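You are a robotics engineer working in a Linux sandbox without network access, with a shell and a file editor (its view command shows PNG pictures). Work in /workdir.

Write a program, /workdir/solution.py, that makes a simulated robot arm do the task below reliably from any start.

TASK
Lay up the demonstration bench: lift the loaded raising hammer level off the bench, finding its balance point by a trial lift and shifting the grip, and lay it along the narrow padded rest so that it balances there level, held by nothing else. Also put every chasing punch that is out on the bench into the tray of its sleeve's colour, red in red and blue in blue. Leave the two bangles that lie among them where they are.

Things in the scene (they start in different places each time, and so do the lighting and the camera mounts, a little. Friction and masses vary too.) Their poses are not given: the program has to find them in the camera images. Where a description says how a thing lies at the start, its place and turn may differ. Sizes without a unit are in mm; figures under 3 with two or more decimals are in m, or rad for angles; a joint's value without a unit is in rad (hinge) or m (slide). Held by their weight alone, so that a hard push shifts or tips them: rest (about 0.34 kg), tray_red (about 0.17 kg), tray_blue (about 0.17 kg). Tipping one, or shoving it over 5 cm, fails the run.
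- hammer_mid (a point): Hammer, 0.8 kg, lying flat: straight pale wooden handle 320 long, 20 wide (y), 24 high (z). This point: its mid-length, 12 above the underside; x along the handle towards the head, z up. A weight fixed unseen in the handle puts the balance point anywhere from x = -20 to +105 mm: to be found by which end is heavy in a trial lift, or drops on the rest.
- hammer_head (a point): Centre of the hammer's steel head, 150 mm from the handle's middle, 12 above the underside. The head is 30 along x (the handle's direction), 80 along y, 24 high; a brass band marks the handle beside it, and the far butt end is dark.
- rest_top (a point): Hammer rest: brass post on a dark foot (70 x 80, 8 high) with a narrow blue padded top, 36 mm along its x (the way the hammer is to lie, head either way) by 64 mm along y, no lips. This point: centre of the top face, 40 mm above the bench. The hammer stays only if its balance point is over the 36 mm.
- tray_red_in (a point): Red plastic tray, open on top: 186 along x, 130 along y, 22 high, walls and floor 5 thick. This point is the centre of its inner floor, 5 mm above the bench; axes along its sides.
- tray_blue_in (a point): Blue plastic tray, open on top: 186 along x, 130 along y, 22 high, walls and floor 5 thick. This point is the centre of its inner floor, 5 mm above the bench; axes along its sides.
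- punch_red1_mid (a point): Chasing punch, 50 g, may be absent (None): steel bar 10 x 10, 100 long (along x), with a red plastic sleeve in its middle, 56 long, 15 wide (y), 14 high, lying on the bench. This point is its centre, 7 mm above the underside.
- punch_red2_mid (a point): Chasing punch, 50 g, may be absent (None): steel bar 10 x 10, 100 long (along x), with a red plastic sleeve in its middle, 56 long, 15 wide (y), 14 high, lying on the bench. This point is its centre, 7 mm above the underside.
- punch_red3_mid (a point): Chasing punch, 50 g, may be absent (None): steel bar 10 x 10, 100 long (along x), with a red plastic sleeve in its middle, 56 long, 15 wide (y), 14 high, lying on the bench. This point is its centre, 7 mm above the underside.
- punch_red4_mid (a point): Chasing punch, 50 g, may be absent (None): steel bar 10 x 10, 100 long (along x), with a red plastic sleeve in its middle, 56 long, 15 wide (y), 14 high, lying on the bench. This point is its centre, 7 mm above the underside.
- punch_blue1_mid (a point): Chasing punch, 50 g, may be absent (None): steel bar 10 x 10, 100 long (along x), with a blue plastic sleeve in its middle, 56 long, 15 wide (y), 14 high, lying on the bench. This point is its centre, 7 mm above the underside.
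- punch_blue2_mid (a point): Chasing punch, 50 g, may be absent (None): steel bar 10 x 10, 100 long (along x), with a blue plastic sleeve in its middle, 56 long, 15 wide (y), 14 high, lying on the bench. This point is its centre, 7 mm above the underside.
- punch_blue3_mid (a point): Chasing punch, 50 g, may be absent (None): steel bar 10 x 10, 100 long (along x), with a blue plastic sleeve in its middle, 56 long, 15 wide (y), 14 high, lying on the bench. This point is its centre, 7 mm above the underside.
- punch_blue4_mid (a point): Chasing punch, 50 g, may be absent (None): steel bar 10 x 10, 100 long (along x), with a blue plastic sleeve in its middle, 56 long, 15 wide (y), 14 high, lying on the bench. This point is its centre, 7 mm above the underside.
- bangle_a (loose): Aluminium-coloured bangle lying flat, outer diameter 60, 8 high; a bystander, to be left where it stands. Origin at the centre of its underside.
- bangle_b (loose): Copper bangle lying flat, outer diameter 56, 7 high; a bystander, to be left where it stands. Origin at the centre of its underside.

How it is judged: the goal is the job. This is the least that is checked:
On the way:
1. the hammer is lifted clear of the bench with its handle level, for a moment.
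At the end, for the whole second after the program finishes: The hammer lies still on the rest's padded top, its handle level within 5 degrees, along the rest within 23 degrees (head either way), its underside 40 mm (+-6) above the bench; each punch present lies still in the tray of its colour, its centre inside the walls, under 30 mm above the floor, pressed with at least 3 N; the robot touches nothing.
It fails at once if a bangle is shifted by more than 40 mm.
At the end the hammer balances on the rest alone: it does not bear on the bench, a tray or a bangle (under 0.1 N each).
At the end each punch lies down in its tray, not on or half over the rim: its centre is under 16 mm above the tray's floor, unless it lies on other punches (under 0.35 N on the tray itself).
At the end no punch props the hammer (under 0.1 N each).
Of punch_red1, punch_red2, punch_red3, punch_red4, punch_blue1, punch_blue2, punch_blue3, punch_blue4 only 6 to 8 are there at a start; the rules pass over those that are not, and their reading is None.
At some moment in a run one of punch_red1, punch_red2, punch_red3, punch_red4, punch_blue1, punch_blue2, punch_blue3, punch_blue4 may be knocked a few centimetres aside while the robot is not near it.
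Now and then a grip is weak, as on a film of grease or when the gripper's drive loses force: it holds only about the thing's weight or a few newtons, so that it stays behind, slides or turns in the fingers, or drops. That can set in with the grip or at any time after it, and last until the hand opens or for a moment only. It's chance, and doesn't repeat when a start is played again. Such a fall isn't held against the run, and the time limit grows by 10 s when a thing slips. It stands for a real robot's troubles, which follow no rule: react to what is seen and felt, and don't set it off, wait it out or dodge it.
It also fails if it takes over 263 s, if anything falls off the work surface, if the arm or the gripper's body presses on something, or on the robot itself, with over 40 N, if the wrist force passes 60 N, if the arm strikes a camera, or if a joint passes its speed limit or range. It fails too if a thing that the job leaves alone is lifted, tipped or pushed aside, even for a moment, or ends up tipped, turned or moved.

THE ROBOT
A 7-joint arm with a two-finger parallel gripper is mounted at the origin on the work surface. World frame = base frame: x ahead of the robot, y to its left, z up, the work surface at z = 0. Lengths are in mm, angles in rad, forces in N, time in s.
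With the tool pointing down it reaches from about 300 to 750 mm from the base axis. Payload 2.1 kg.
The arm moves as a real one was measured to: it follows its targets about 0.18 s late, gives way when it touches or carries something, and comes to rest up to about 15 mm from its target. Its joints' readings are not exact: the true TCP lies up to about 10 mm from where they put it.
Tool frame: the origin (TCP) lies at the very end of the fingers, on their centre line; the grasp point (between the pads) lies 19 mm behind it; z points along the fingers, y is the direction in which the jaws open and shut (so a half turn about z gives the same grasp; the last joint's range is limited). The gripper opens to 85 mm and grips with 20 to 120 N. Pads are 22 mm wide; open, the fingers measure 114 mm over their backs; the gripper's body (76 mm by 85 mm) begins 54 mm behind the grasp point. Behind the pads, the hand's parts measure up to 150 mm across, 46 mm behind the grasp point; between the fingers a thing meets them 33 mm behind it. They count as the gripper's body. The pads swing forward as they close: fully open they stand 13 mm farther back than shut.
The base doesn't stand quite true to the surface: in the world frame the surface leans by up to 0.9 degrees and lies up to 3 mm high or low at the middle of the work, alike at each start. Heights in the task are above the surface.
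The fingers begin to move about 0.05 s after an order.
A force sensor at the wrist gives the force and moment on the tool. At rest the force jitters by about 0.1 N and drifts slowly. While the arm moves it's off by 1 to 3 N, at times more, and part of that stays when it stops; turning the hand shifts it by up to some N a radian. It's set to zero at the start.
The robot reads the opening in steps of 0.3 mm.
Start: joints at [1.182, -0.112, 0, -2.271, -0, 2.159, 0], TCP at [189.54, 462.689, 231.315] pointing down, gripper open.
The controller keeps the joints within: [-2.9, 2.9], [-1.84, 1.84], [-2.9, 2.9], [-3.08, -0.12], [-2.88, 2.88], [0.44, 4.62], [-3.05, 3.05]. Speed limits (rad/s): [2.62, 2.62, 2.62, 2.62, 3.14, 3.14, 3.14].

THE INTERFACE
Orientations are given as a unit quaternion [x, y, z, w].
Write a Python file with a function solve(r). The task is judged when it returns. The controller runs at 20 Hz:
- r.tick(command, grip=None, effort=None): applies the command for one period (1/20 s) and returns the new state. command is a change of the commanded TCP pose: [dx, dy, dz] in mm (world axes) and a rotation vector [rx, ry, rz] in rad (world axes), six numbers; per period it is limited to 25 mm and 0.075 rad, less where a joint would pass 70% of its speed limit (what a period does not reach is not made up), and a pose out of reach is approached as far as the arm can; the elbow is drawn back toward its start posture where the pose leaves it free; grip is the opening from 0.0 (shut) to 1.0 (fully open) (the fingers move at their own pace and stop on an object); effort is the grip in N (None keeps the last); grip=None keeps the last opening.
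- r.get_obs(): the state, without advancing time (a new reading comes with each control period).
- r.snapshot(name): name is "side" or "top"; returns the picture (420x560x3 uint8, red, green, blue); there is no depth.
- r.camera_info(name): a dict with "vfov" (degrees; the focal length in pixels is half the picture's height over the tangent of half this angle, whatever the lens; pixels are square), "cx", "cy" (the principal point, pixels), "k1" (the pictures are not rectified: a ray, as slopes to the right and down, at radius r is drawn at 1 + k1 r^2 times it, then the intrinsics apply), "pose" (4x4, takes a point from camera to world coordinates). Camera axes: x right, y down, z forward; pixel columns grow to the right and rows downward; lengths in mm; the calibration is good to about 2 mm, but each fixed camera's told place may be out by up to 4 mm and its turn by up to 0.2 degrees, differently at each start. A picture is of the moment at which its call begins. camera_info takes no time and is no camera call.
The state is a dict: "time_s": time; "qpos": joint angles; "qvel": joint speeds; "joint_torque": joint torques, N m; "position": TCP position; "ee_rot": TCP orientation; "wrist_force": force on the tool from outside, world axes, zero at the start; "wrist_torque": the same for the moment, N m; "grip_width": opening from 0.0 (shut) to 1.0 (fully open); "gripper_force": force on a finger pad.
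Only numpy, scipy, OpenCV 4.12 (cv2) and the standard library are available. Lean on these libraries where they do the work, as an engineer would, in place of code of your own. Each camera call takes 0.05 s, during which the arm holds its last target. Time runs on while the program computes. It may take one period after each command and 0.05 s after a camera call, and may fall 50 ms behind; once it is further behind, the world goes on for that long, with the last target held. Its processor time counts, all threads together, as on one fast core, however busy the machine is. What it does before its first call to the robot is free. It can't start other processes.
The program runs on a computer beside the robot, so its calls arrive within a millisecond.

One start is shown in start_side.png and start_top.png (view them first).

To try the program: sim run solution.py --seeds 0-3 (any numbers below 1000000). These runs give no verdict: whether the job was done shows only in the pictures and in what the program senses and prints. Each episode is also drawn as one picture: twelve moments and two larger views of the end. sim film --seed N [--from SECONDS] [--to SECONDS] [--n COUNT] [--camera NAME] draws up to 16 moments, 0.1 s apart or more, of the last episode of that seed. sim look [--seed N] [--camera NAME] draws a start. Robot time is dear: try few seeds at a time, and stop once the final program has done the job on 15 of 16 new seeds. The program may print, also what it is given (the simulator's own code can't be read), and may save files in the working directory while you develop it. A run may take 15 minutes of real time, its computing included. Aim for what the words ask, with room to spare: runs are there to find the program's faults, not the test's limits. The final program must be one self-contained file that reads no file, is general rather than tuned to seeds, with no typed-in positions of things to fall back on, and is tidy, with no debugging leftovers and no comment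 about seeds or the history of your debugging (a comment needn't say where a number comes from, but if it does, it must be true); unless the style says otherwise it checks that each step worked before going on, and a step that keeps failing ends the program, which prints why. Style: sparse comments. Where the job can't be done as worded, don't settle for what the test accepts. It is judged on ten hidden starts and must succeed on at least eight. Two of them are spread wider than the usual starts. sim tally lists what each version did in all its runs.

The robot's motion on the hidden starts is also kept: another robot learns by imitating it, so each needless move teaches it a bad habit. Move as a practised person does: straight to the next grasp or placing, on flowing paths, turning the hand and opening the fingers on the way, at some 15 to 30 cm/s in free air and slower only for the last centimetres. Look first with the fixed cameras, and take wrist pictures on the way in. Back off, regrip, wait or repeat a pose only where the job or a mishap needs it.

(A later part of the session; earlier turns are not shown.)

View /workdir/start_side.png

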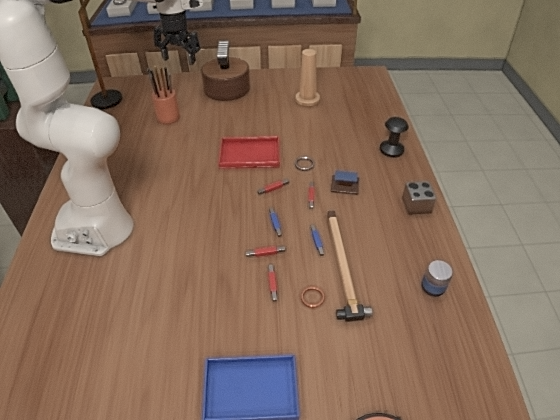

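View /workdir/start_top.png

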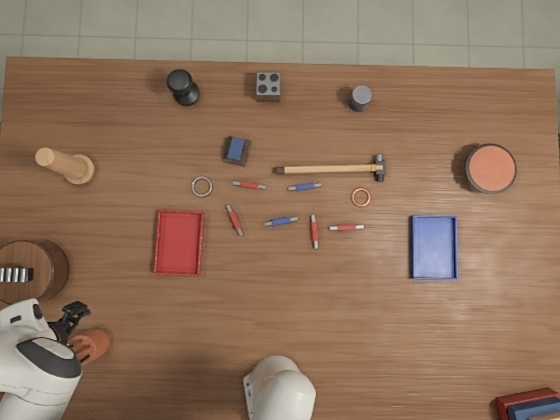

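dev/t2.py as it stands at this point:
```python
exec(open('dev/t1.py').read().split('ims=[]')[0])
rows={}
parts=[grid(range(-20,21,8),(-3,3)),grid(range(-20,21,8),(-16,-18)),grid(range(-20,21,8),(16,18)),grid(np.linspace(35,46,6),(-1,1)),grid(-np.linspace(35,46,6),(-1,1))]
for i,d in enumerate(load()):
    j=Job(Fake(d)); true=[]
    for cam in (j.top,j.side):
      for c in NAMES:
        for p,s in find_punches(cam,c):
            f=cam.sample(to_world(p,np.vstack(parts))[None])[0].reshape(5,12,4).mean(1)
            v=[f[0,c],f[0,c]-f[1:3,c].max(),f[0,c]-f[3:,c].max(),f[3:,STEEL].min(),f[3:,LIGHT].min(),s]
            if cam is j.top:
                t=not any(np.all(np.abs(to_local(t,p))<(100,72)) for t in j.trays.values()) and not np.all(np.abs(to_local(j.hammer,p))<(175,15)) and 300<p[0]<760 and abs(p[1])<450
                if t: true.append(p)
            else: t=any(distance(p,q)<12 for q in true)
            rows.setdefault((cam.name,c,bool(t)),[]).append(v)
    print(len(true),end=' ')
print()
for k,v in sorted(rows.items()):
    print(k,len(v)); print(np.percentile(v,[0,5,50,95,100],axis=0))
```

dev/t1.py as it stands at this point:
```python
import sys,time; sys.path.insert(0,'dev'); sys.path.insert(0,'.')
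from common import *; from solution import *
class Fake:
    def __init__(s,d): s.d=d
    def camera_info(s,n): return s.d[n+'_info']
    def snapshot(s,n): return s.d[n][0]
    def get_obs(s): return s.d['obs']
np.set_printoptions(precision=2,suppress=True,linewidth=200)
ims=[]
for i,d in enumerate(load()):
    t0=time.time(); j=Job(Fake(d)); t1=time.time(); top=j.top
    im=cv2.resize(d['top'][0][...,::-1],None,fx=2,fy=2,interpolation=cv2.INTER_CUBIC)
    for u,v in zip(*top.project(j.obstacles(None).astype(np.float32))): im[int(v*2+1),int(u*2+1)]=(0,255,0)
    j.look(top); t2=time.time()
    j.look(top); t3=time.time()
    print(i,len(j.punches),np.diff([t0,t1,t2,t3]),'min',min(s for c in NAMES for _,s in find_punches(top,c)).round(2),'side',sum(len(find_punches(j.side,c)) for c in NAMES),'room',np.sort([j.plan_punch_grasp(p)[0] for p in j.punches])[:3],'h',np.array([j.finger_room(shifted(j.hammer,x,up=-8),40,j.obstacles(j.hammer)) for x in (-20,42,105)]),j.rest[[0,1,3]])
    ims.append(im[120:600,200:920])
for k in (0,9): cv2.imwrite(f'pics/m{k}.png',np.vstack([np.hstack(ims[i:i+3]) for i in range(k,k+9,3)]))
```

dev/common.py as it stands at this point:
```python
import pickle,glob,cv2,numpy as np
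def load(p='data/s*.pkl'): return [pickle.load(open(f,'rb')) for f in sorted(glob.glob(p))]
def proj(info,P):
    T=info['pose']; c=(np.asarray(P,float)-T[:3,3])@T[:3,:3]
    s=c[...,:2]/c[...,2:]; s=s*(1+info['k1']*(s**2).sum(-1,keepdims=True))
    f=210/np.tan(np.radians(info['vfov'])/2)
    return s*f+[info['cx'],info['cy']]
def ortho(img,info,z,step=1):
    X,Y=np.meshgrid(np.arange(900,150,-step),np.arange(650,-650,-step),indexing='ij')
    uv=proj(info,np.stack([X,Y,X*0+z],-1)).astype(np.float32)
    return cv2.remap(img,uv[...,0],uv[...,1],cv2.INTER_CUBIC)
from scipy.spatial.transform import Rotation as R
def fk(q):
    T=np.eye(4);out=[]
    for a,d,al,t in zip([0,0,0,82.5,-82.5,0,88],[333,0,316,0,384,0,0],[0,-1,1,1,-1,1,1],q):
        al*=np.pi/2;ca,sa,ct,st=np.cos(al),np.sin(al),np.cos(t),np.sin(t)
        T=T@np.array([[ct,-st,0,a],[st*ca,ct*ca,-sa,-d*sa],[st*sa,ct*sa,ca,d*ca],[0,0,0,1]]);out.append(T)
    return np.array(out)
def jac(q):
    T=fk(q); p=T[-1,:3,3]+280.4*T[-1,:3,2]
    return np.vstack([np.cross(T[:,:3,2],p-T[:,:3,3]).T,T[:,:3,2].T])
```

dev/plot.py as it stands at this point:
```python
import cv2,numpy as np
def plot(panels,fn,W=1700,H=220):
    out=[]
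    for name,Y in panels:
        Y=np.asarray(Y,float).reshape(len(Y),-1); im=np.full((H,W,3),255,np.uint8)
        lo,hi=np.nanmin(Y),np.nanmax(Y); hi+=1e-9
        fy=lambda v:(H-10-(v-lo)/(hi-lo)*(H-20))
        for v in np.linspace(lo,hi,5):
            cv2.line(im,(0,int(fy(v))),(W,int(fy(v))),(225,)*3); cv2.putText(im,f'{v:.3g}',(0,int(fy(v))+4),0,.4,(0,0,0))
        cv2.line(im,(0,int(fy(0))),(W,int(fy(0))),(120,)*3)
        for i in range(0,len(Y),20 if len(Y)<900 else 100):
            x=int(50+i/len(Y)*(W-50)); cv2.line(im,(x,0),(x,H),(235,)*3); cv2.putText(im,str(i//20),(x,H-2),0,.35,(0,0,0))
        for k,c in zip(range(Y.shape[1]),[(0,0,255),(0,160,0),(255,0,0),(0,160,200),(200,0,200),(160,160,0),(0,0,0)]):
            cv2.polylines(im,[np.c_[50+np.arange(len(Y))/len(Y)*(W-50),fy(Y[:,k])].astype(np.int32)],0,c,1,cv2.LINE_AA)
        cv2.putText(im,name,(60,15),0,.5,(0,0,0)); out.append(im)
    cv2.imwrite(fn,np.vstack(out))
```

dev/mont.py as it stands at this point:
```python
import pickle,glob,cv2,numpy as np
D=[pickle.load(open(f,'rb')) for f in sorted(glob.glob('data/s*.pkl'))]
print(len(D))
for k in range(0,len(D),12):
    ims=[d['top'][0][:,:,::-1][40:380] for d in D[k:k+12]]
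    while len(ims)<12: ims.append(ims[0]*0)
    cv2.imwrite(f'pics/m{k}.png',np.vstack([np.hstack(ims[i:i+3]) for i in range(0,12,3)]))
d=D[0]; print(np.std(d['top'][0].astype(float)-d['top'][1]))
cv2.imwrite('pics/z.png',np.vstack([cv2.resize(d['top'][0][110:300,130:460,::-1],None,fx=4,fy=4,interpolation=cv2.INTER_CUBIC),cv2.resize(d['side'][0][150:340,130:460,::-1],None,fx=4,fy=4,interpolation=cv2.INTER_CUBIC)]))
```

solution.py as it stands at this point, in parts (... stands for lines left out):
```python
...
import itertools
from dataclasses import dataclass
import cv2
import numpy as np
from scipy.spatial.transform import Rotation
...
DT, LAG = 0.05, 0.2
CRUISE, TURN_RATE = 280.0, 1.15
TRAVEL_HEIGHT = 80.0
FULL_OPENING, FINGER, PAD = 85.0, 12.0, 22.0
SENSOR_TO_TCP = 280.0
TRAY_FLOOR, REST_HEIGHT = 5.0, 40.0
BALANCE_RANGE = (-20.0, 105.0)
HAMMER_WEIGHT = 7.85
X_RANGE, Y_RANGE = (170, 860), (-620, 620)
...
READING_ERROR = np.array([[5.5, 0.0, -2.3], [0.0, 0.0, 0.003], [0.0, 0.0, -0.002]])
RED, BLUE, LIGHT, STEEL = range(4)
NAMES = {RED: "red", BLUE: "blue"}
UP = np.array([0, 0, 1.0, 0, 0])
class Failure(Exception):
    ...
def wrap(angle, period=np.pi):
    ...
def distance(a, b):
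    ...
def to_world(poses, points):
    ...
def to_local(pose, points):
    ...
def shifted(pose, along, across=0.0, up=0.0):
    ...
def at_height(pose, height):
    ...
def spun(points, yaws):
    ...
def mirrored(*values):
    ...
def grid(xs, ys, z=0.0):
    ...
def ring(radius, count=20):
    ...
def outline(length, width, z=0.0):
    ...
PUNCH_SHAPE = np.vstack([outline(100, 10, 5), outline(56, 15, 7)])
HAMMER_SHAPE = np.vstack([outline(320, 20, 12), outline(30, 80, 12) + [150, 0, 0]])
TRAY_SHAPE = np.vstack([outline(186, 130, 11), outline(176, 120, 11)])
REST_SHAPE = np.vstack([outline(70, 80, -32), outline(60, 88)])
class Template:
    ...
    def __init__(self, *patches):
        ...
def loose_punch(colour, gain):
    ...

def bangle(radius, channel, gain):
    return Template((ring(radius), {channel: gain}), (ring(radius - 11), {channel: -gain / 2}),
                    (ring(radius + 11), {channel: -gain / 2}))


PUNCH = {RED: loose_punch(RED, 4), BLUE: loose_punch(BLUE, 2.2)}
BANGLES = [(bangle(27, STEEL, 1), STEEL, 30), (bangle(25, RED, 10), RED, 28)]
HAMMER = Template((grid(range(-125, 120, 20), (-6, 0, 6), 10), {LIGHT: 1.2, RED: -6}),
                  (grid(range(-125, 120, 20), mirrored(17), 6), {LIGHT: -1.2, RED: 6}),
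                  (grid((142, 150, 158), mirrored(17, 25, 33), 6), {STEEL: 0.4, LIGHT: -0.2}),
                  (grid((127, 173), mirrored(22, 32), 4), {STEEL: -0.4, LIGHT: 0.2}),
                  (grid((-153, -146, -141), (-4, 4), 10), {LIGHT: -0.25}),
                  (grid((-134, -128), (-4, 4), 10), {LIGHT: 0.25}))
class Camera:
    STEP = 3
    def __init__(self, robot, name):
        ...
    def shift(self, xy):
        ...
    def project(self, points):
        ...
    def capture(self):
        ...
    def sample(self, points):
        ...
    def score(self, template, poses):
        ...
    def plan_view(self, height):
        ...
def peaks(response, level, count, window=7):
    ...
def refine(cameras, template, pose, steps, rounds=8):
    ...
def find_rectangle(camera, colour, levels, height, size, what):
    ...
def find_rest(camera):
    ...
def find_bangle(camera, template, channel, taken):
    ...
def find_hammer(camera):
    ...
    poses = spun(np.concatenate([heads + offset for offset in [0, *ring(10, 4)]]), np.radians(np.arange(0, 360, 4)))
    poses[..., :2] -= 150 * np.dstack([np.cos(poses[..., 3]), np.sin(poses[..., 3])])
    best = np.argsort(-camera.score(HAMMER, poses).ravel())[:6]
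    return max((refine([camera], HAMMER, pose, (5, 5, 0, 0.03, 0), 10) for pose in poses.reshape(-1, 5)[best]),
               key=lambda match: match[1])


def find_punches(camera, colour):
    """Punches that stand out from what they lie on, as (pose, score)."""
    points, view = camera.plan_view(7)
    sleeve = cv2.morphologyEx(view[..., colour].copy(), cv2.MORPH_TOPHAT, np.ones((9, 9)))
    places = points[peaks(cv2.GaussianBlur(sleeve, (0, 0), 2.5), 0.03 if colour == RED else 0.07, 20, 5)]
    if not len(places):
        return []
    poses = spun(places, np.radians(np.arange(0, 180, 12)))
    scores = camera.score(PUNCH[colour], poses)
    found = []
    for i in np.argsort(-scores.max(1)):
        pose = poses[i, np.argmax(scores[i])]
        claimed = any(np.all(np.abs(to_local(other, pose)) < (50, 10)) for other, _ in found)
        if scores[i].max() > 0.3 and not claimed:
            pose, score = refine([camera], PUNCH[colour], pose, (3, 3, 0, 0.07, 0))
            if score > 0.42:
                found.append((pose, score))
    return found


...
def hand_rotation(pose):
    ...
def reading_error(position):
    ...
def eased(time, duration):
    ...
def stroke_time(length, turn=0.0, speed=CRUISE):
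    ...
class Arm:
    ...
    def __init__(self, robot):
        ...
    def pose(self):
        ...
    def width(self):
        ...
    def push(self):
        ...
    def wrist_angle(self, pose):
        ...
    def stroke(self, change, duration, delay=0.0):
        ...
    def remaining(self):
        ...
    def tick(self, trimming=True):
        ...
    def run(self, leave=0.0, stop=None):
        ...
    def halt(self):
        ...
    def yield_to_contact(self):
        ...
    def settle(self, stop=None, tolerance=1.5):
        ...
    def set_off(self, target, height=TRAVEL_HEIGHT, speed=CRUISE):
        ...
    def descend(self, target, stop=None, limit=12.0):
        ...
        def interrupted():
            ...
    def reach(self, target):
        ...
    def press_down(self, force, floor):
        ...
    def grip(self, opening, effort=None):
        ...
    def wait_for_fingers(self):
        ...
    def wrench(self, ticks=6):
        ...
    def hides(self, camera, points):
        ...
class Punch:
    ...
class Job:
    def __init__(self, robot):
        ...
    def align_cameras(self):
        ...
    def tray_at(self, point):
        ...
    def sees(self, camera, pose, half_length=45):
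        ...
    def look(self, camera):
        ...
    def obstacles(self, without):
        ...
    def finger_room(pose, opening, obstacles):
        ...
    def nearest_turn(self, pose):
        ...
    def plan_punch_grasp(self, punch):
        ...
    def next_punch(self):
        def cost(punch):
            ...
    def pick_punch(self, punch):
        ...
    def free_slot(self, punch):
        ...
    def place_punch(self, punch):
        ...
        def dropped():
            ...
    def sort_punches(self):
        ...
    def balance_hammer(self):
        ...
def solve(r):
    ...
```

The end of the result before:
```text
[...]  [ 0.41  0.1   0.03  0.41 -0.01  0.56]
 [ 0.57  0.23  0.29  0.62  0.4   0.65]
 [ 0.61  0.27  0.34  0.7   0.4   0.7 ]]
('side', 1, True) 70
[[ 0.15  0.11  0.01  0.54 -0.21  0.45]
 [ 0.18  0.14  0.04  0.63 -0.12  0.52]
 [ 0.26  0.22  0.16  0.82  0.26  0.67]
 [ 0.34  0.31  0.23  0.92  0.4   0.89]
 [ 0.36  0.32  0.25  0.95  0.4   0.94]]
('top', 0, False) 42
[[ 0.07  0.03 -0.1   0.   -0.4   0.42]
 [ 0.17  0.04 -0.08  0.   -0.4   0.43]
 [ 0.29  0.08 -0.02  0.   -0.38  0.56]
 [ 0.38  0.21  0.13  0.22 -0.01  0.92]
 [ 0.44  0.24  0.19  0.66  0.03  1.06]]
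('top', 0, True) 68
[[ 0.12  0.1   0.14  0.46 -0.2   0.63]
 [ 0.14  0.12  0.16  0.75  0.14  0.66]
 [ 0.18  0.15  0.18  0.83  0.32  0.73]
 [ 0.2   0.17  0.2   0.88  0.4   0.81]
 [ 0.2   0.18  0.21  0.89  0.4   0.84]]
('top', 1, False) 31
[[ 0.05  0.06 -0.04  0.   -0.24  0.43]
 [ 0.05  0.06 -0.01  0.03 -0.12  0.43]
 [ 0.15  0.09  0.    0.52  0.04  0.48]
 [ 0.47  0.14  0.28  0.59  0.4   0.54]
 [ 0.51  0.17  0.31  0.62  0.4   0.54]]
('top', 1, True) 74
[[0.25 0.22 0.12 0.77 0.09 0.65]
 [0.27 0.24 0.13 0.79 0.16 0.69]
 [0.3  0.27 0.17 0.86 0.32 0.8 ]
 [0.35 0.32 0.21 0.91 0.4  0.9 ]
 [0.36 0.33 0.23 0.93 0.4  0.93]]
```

```bash
cd /workdir; python3 - <<'E'
s=open('solution.py').read()
s=s.replace('''def find_punches(camera, colour):''','''def looks_like_punch(camera, colour, pose, strictness=1.0):
    """The sleeve must stand out from both flanks and both ends, and both ends must be steel."""
    parts = camera.sample(to_world(pose, PUNCH_PARTS)[None]).reshape(5, -1, 4).mean(1)
    sleeve, flanks, ends = parts[0], parts[1:3], parts[3:]
    return min((sleeve[colour] - flanks[:, colour].max()) / (0.06 if colour == RED else 0.12),
               (sleeve[colour] - ends[:, colour].max()) / 0.06, ends[:, STEEL].min() / 0.3) > strictness


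def find_punches(camera, colour):''')
s=s.replace('''BANGLES = [''','''PUNCH_PARTS = np.vstack([grid(range(-20, 21, 8), ys) for ys in ((-3, 3), (16, 18), (-16, -18))]
                        + [grid(sign * np.linspace(35, 46, 6), (-1, 1)) for sign in (-1, 1)])
BANGLES = [''')
s=s.replace("if scores[i].max() > 0.3 and not claimed:","if scores[i].max() > 0.3 and not claimed and looks_like_punch(camera, colour, pose, 0.3):")
s=s.replace("if score > 0.42:","if score > 0.5 and looks_like_punch(camera, colour, pose):")
open('solution.py','w').write(s)
E
OMP_NUM_THREADS=1 python3 dev/t2.py; OMP_NUM_THREADS=1 python3 dev/t1.py
cat > dev/tail.py <<'E'

import pickle as _pk, time as _tm, os as _os, traceback as _tb
_solve=solve
_J=[]
_init=Job.__init__
def _ji(self,robot):
    _J.append(self); _init(self,robot)
Job.__init__=_ji
class _Rec:
    def __init__(s,r): s.r=r; s.log=[]; s.shots=[]; s.ev=[]
    def get_obs(s): return s.r.get_obs()
    def camera_info(s,n): return s.r.camera_info(n)
    def snapshot(s,n):
        o=s.r.get_obs(); im=s.r.snapshot(n); j=_J[-1]
        s.shots.append(dict(name=n,obs=o,im=im,i=len(s.log),hammer=getattr(j,'hammer',np.zeros(5)).copy(),punches=[(p.colour,p.pose.copy(),p.state) for p in getattr(j,'punches',[])])); return im
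    def tick(s,c,grip=None,effort=None):
        o=s.r.tick(c,grip=grip,effort=effort); a=_J[-1].arm
        s.log.append(dict(o,c=c,g=grip,ref=a.reference.copy(),trim=a.trim.copy(),err=a.error.copy(),pose=a.pose)); return o
_print=print
def print(*a): _print(f'[{_J[-1].arm.obs["time_s"]:.1f}]',*a)
def solve(r):
    np.set_printoptions(precision=2,suppress=True,linewidth=200)
    rec=_Rec(r)
    try: _solve(rec)
    except Exception as e: _print(_tb.format_exc())
    finally:
        j=_J[-1]
        try: rec.snapshot('top'); rec.snapshot('side')
        except BaseException: pass
        _pk.dump(dict(log=rec.log,shots=rec.shots,top_info=r.camera_info('top'),side_info=r.camera_info('side'),origins=(j.top.origin,j.side.origin),trays=j.trays,rest=j.rest,bangles=j.bangles,cal=READING_ERROR),open(f'/workdir/data/r{_tm.time():.3f}.pkl','wb'))
E
cat > dev/go.sh <<'E'
cd /workdir; cat solution.py dev/tail.py $2 > dev/logged.py; sim run dev/logged.py --seeds $1
E
```

```text
6 8 8 6 7 7 6 8 6 7 8 8 8 6 8 8 6 7 8 6 
('side', 0, False) 2
[[ 0.11  0.1   0.11  0.39 -0.15  0.52]
 [ 0.11  0.11  0.12  0.39 -0.14  0.53]
 [ 0.13  0.12  0.13  0.41 -0.1   0.58]
 [ 0.15  0.13  0.15  0.42 -0.05  0.64]
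 [ 0.15  0.13  0.15  0.42 -0.04  0.65]]
('side', 0, True) 58
[[ 0.1   0.07  0.1   0.31 -0.39  0.51]
 [ 0.14  0.1   0.14  0.36 -0.34  0.55]
 [ 0.2   0.15  0.21  0.64  0.04  0.74]
 [ 0.28  0.2   0.27  0.82  0.34  0.93]
 [ 0.33  0.23  0.33  0.87  0.39  1.07]]
('side', 1, False) 8
[[ 0.13  0.13  0.07  0.33 -0.07  0.55]
 [ 0.22  0.13  0.13  0.37 -0.07  0.55]
 [ 0.43  0.14  0.29  0.56 -0.    0.61]
 [ 0.46  0.19  0.34  0.62  0.02  0.7 ]
 [ 0.47  0.2   0.34  0.62  0.03  0.73]]
('side', 1, True) 61
[[ 0.18  0.13  0.06  0.54 -0.21  0.51]
 [ 0.19  0.16  0.08  0.61 -0.13  0.55]
 [ 0.27  0.23  0.17  0.8   0.26  0.67]
 [ 0.34  0.31  0.23  0.92  0.4   0.89]
 [ 0.36  0.32  0.25  0.95  0.4   0.94]]
('top', 0, False) 1
[[ 0.26  0.08  0.19  0.3  -0.    0.6 ]
 [ 0.26  0.08  0.19  0.3  -0.    0.6 ]
 [ 0.26  0.08  0.19  0.3  -0.    0.6 ]
 [ 0.26  0.08  0.19  0.3  -0.    0.6 ]
 [ 0.26  0.08  0.19  0.3  -0.    0.6 ]]
('top', 0, True) 68
[[ 0.12  0.1   0.14  0.45 -0.    0.63]
 [ 0.14  0.12  0.16  0.75  0.14  0.64]
 [ 0.18  0.15  0.18  0.83  0.32  0.73]
 [ 0.2   0.17  0.2   0.88  0.4   0.81]
 [ 0.2   0.18  0.21  0.89  0.4   0.84]]
('top', 1, False) 1
[[ 0.45  0.17  0.17  0.33 -0.25  0.52]
 [ 0.45  0.17  0.17  0.33 -0.25  0.52]
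 [ 0.45  0.17  0.17  0.33 -0.25  0.52]
 [ 0.45  0.17  0.17  0.33 -0.25  0.52]
 [ 0.45  0.17  0.17  0.33 -0.25  0.52]]
('top', 1, True) 74
[[0.25 0.22 0.12 0.76 0.09 0.65]
 [0.27 0.24 0.13 0.79 0.15 0.69]
 [0.31 0.27 0.17 0.87 0.32 0.8 ]
 [0.35 0.32 0.21 0.91 0.4  0.9 ]
 [0.36 0.33 0.23 0.92 0.4  0.93]]
0 6 [0.5  0.09 0.06] min 0.78 side 7 room [ 9.92 12.   12.  ] h [26.09 50.   50.  ] [682.43 105.     1.64]
1 8 [0.79 0.09 0.06] min 0.67 side 8 room [ 7.18 12.   12.  ] h [26.11 37.39 50.  ] [674.71 -89.37   1.55]
2 8 [0.4  0.08 0.06] min 0.6 side 10 room [10. 11. 12.] h [35.14 50.   50.  ] [ 631.81 -199.75    1.44]
3 6 [0.4  0.07 0.05] min 0.69 side 4 room [12. 12. 12.] h [50. 50. 50.] [645.2  239.47   1.38]
4 7 [0.4  0.07 0.05] min 0.7 side 5 room [12. 12. 12.] h [21.28 50.   45.33] [626.2  172.1    1.36]
5 7 [0.39 0.08 0.05] min 0.68 side 8 room [11. 12. 12.] h [16.9  25.24 50.  ] [ 656.85 -164.32    1.36]
6 6 [0.39 0.06 0.04] min 0.72 side 6 room [12. 12. 12.] h [50.   23.26 34.25] [ 613.22 -215.85    1.72]
7 8 [0.37 0.08 0.06] min 0.74 side 6 room [10. 10. 12.] h [47.28 24.73 27.63] [639.62 163.06   1.46]
8 6 [0.4  0.08 0.06] min 0.68 side 4 room [12. 12. 12.] h [ 4.74 49.86 50.  ] [ 606.08 -104.72    1.72]
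9 7 [0.42 0.07 0.05] min 0.81 side 7 room [12. 12. 12.] h [18.79 20.32 50.  ] [693.32  91.1    1.67]
10 8 [0.43 0.08 0.06] min 0.73 side 6 room [12. 12. 12.] h [50. 50. 50.] [643.42  75.62   1.48]
11 8 [0.38 0.08 0.06] min 0.66 side 6 room [12. 12. 12.] h [50. 50. 50.] [659.27 231.28   1.72]
12 9 [0.4  0.09 0.07] min 0.52 side 7 room [ 4. 10. 12.] h [49.79 32.34  6.21] [ 679.87 -131.12    1.39]
13 6 [0.38 0.07 0.05] min 0.74 side 5 room [12. 12. 12.] h [41.89 50.   47.67] [590.94 -83.     1.36]
14 8 [0.52 0.07 0.06] min 0.64 side 7 room [11. 12. 12.] h [10.45 20.53 29.72] [ 632.22 -101.56    1.67]
15 8 [0.42 0.08 0.06] min 0.66 side 7 room [10.   10.92 11.  ] h [22.55 17.33 41.79] [701.03  86.68   1.5 ]
16 6 [0.49 0.09 0.06] min 0.74 side 5 room [12. 12. 12.] h [45.13 34.79 50.  ] [ 573.18 -263.22    1.77]
17 7 [0.55 0.07 0.05] min 0.63 side 8 room [10.   11.86 12.  ] h [17.17 27.89 47.25] [652.86 255.85   1.63]
18 8 [0.39 0.07 0.05] min 0.75 side 7 room [11. 12. 12.] h [16.77 15.19 12.5 ] [ 658.77 -140.91    1.59]
19 6 [0.4  0.07 0.06] min 0.66 side 6 room [11. 12. 12.] h [31.49 13.94 50.  ] [ 670.57 -187.86    1.65]
```

```bash
cd /workdir; sed -i 's|ends\[:, STEEL\].min() / 0.3)|ends[:, STEEL].min() / 0.36)|' solution.py; sh dev/go.sh 0
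cat > dev/pl.py <<'E'
import sys; sys.path.insert(0,'dev')
from common import *; from plot import plot
d=load('data/r*.pkl')[int(sys.argv[1])]; L=[l for l in d['log'] if float(sys.argv[2])<=l['time_s']<=float(sys.argv[3])]
g=lambda k:np.array([l[k] for l in L])
v=np.linalg.norm(np.diff(g('position'),axis=0),axis=1)/np.diff(g('time_s'))
print(L[0]['time_s'],L[-1]['time_s'],len(L))
plot([('z',np.clip(np.c_[g('ref')[:,2],g('pose')[:,2]],-5,90)),('speed',np.c_[v,np.diff(g('time_s'))*500]),('err',g('err')[:,:3]),('trim',g('trim')[:,:3]),('rot',g('err')[:,3:]),('F',g('wrist_force')),('M',g('wrist_torque')),('g',np.c_[g('grip_width')*85,g('gripper_force')])],'pics/z.png',H=190)
E
python3 dev/pl.py -1 0 25
```

View /workdir/pics/z.png

```text
seed 0: ran (65.03 s, 0.33 s of it while the program computed)
  peaks (forces smoothed over 0.04 s; joint_speed as a share of its limit): {'wrist_N': 9.67, 'joint_speed': 0.58}
  printed:
    [12.1] a red punch slipped from the fingers
    [53.1] weigh 53.0667 [ -8.4  56.3 -59.    2. ] -7.635846742032704 42.5 17.382201405152223
    [58.5] weigh 58.4667 [ -7.9 -10.  -27.9  -8. ] 0.7436687132130227 34.864153257967295 17.382201405152223
    [61.7] True [683.17 102.44  43.37   1.64   0.01] [682.42 105.    44.     1.64   0.  ]
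seed 0 drawn, picture: /workdir/pics/film_23_0.png
1 run
0.3167 24.9667 484
```

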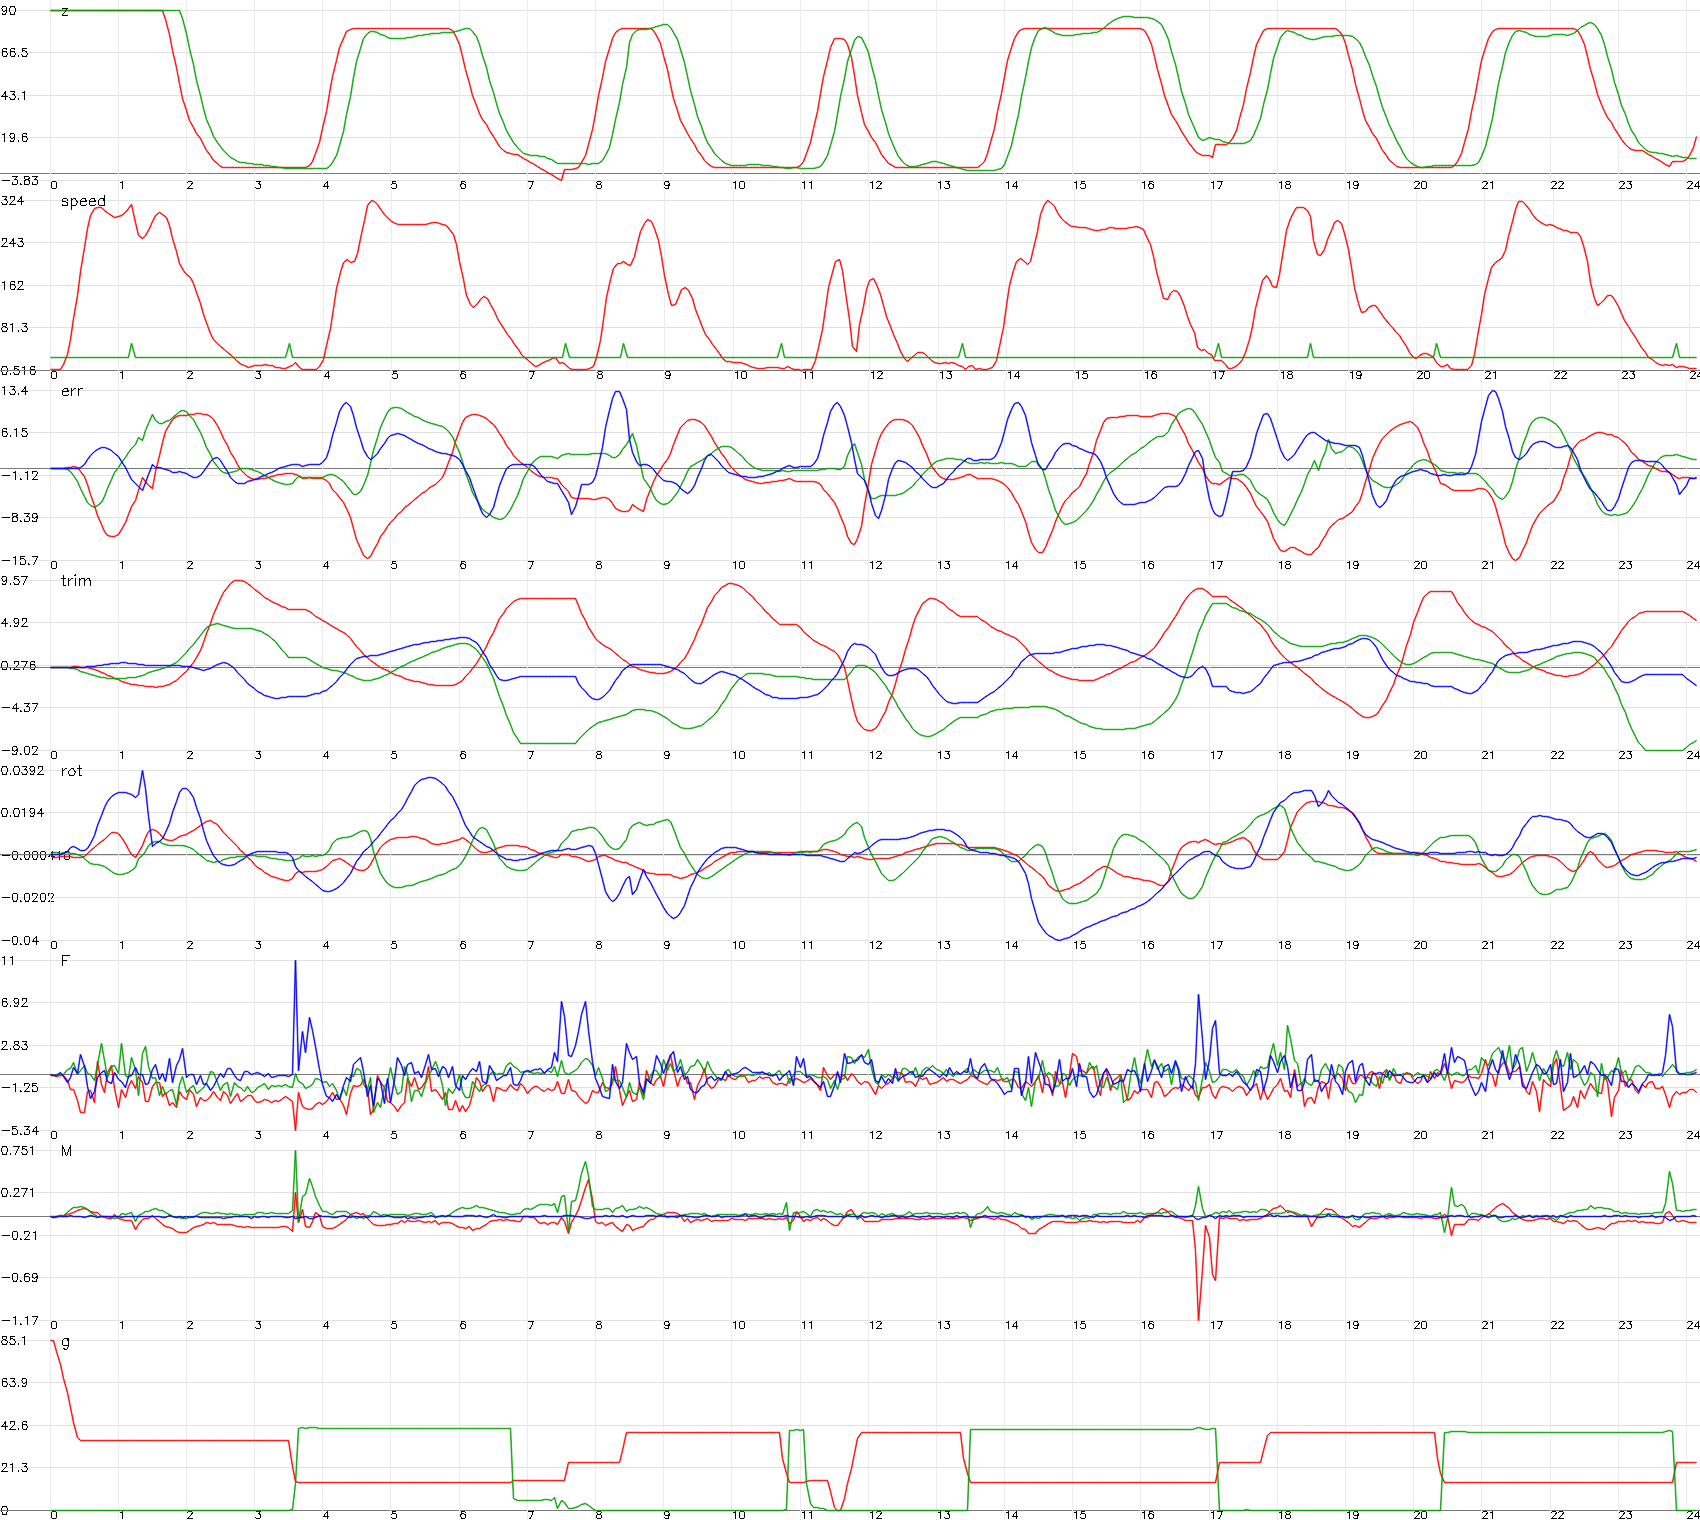

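View /workdir/pics/film_23_0.png

```bash
cd /workdir; python3 dev/pl.py -1 44 66; cat > dev/end.py <<'E'
import sys; sys.path.insert(0,'dev')
from common import *
rows=[]
for d in load('data/r*.pkl')[-int(sys.argv[1]):]:
    a,b=d['shots'][-2:]
    rows.append(np.hstack([cv2.resize(a['im'][70:330,90:490,::-1],None,fx=2.4,fy=2.4,interpolation=cv2.INTER_CUBIC),cv2.resize(b['im'][100:360,130:470,::-1],None,fx=2.4,fy=2.4,interpolation=cv2.INTER_CUBIC)]))
im=np.vstack(rows)
if len(rows)>3:
    if len(rows)%2: rows.append(rows[0]*0)
    im=cv2.resize(np.vstack([np.hstack(rows[i:i+2]) for i in range(0,len(rows),2)]),None,fx=.55,fy=.55,interpolation=cv2.INTER_AREA)
cv2.imwrite('pics/y.png',im)
E
python3 dev/end.py 1
```

View /workdir/pics/z.png

View /workdir/pics/y.png

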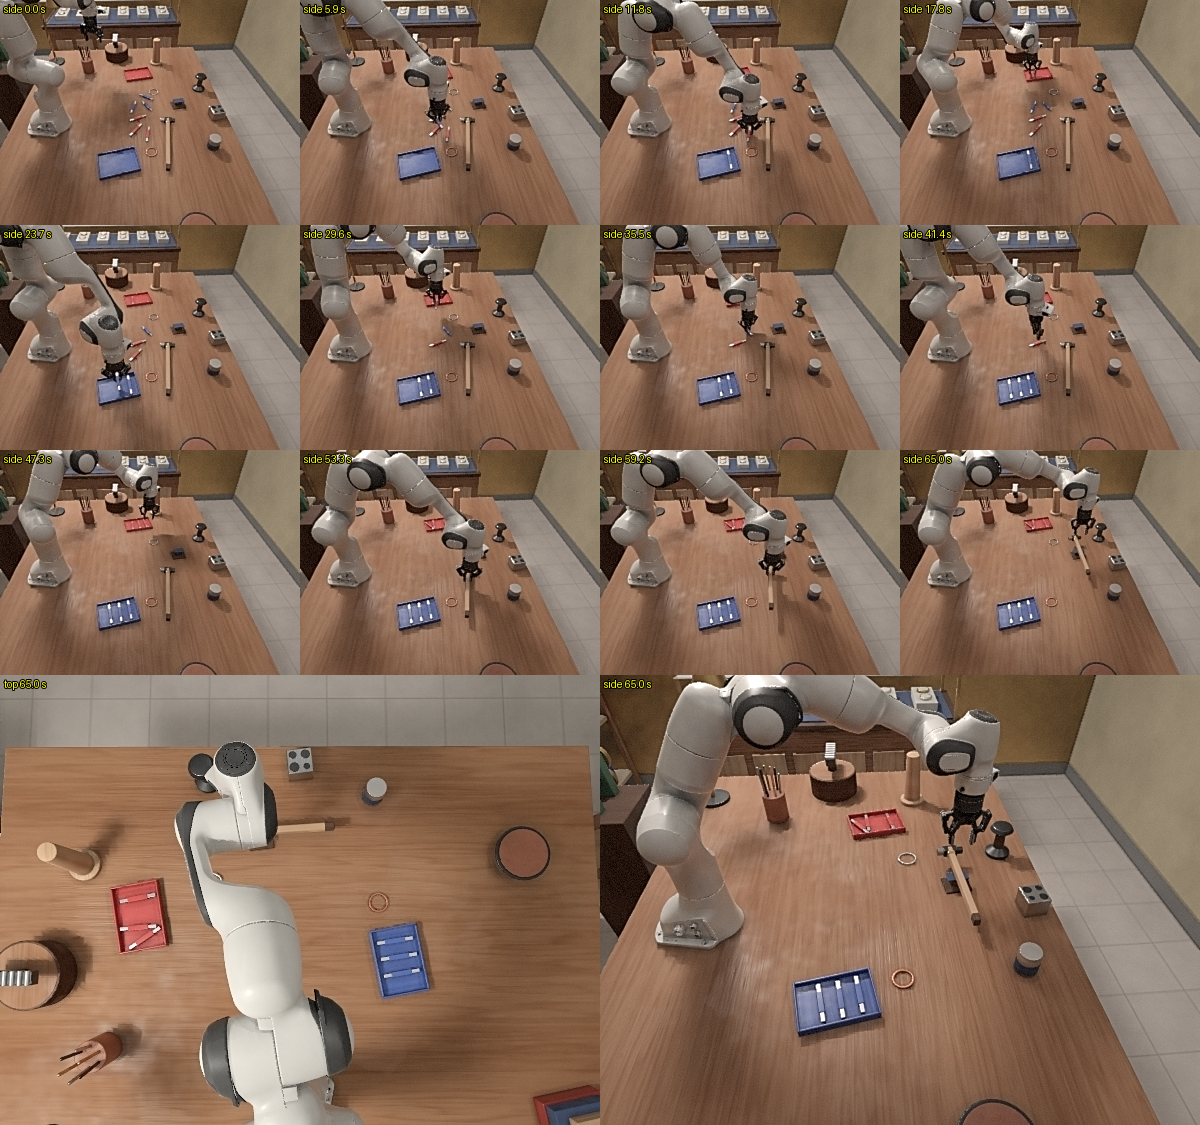

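```text
44.0167 63.3667 383
```

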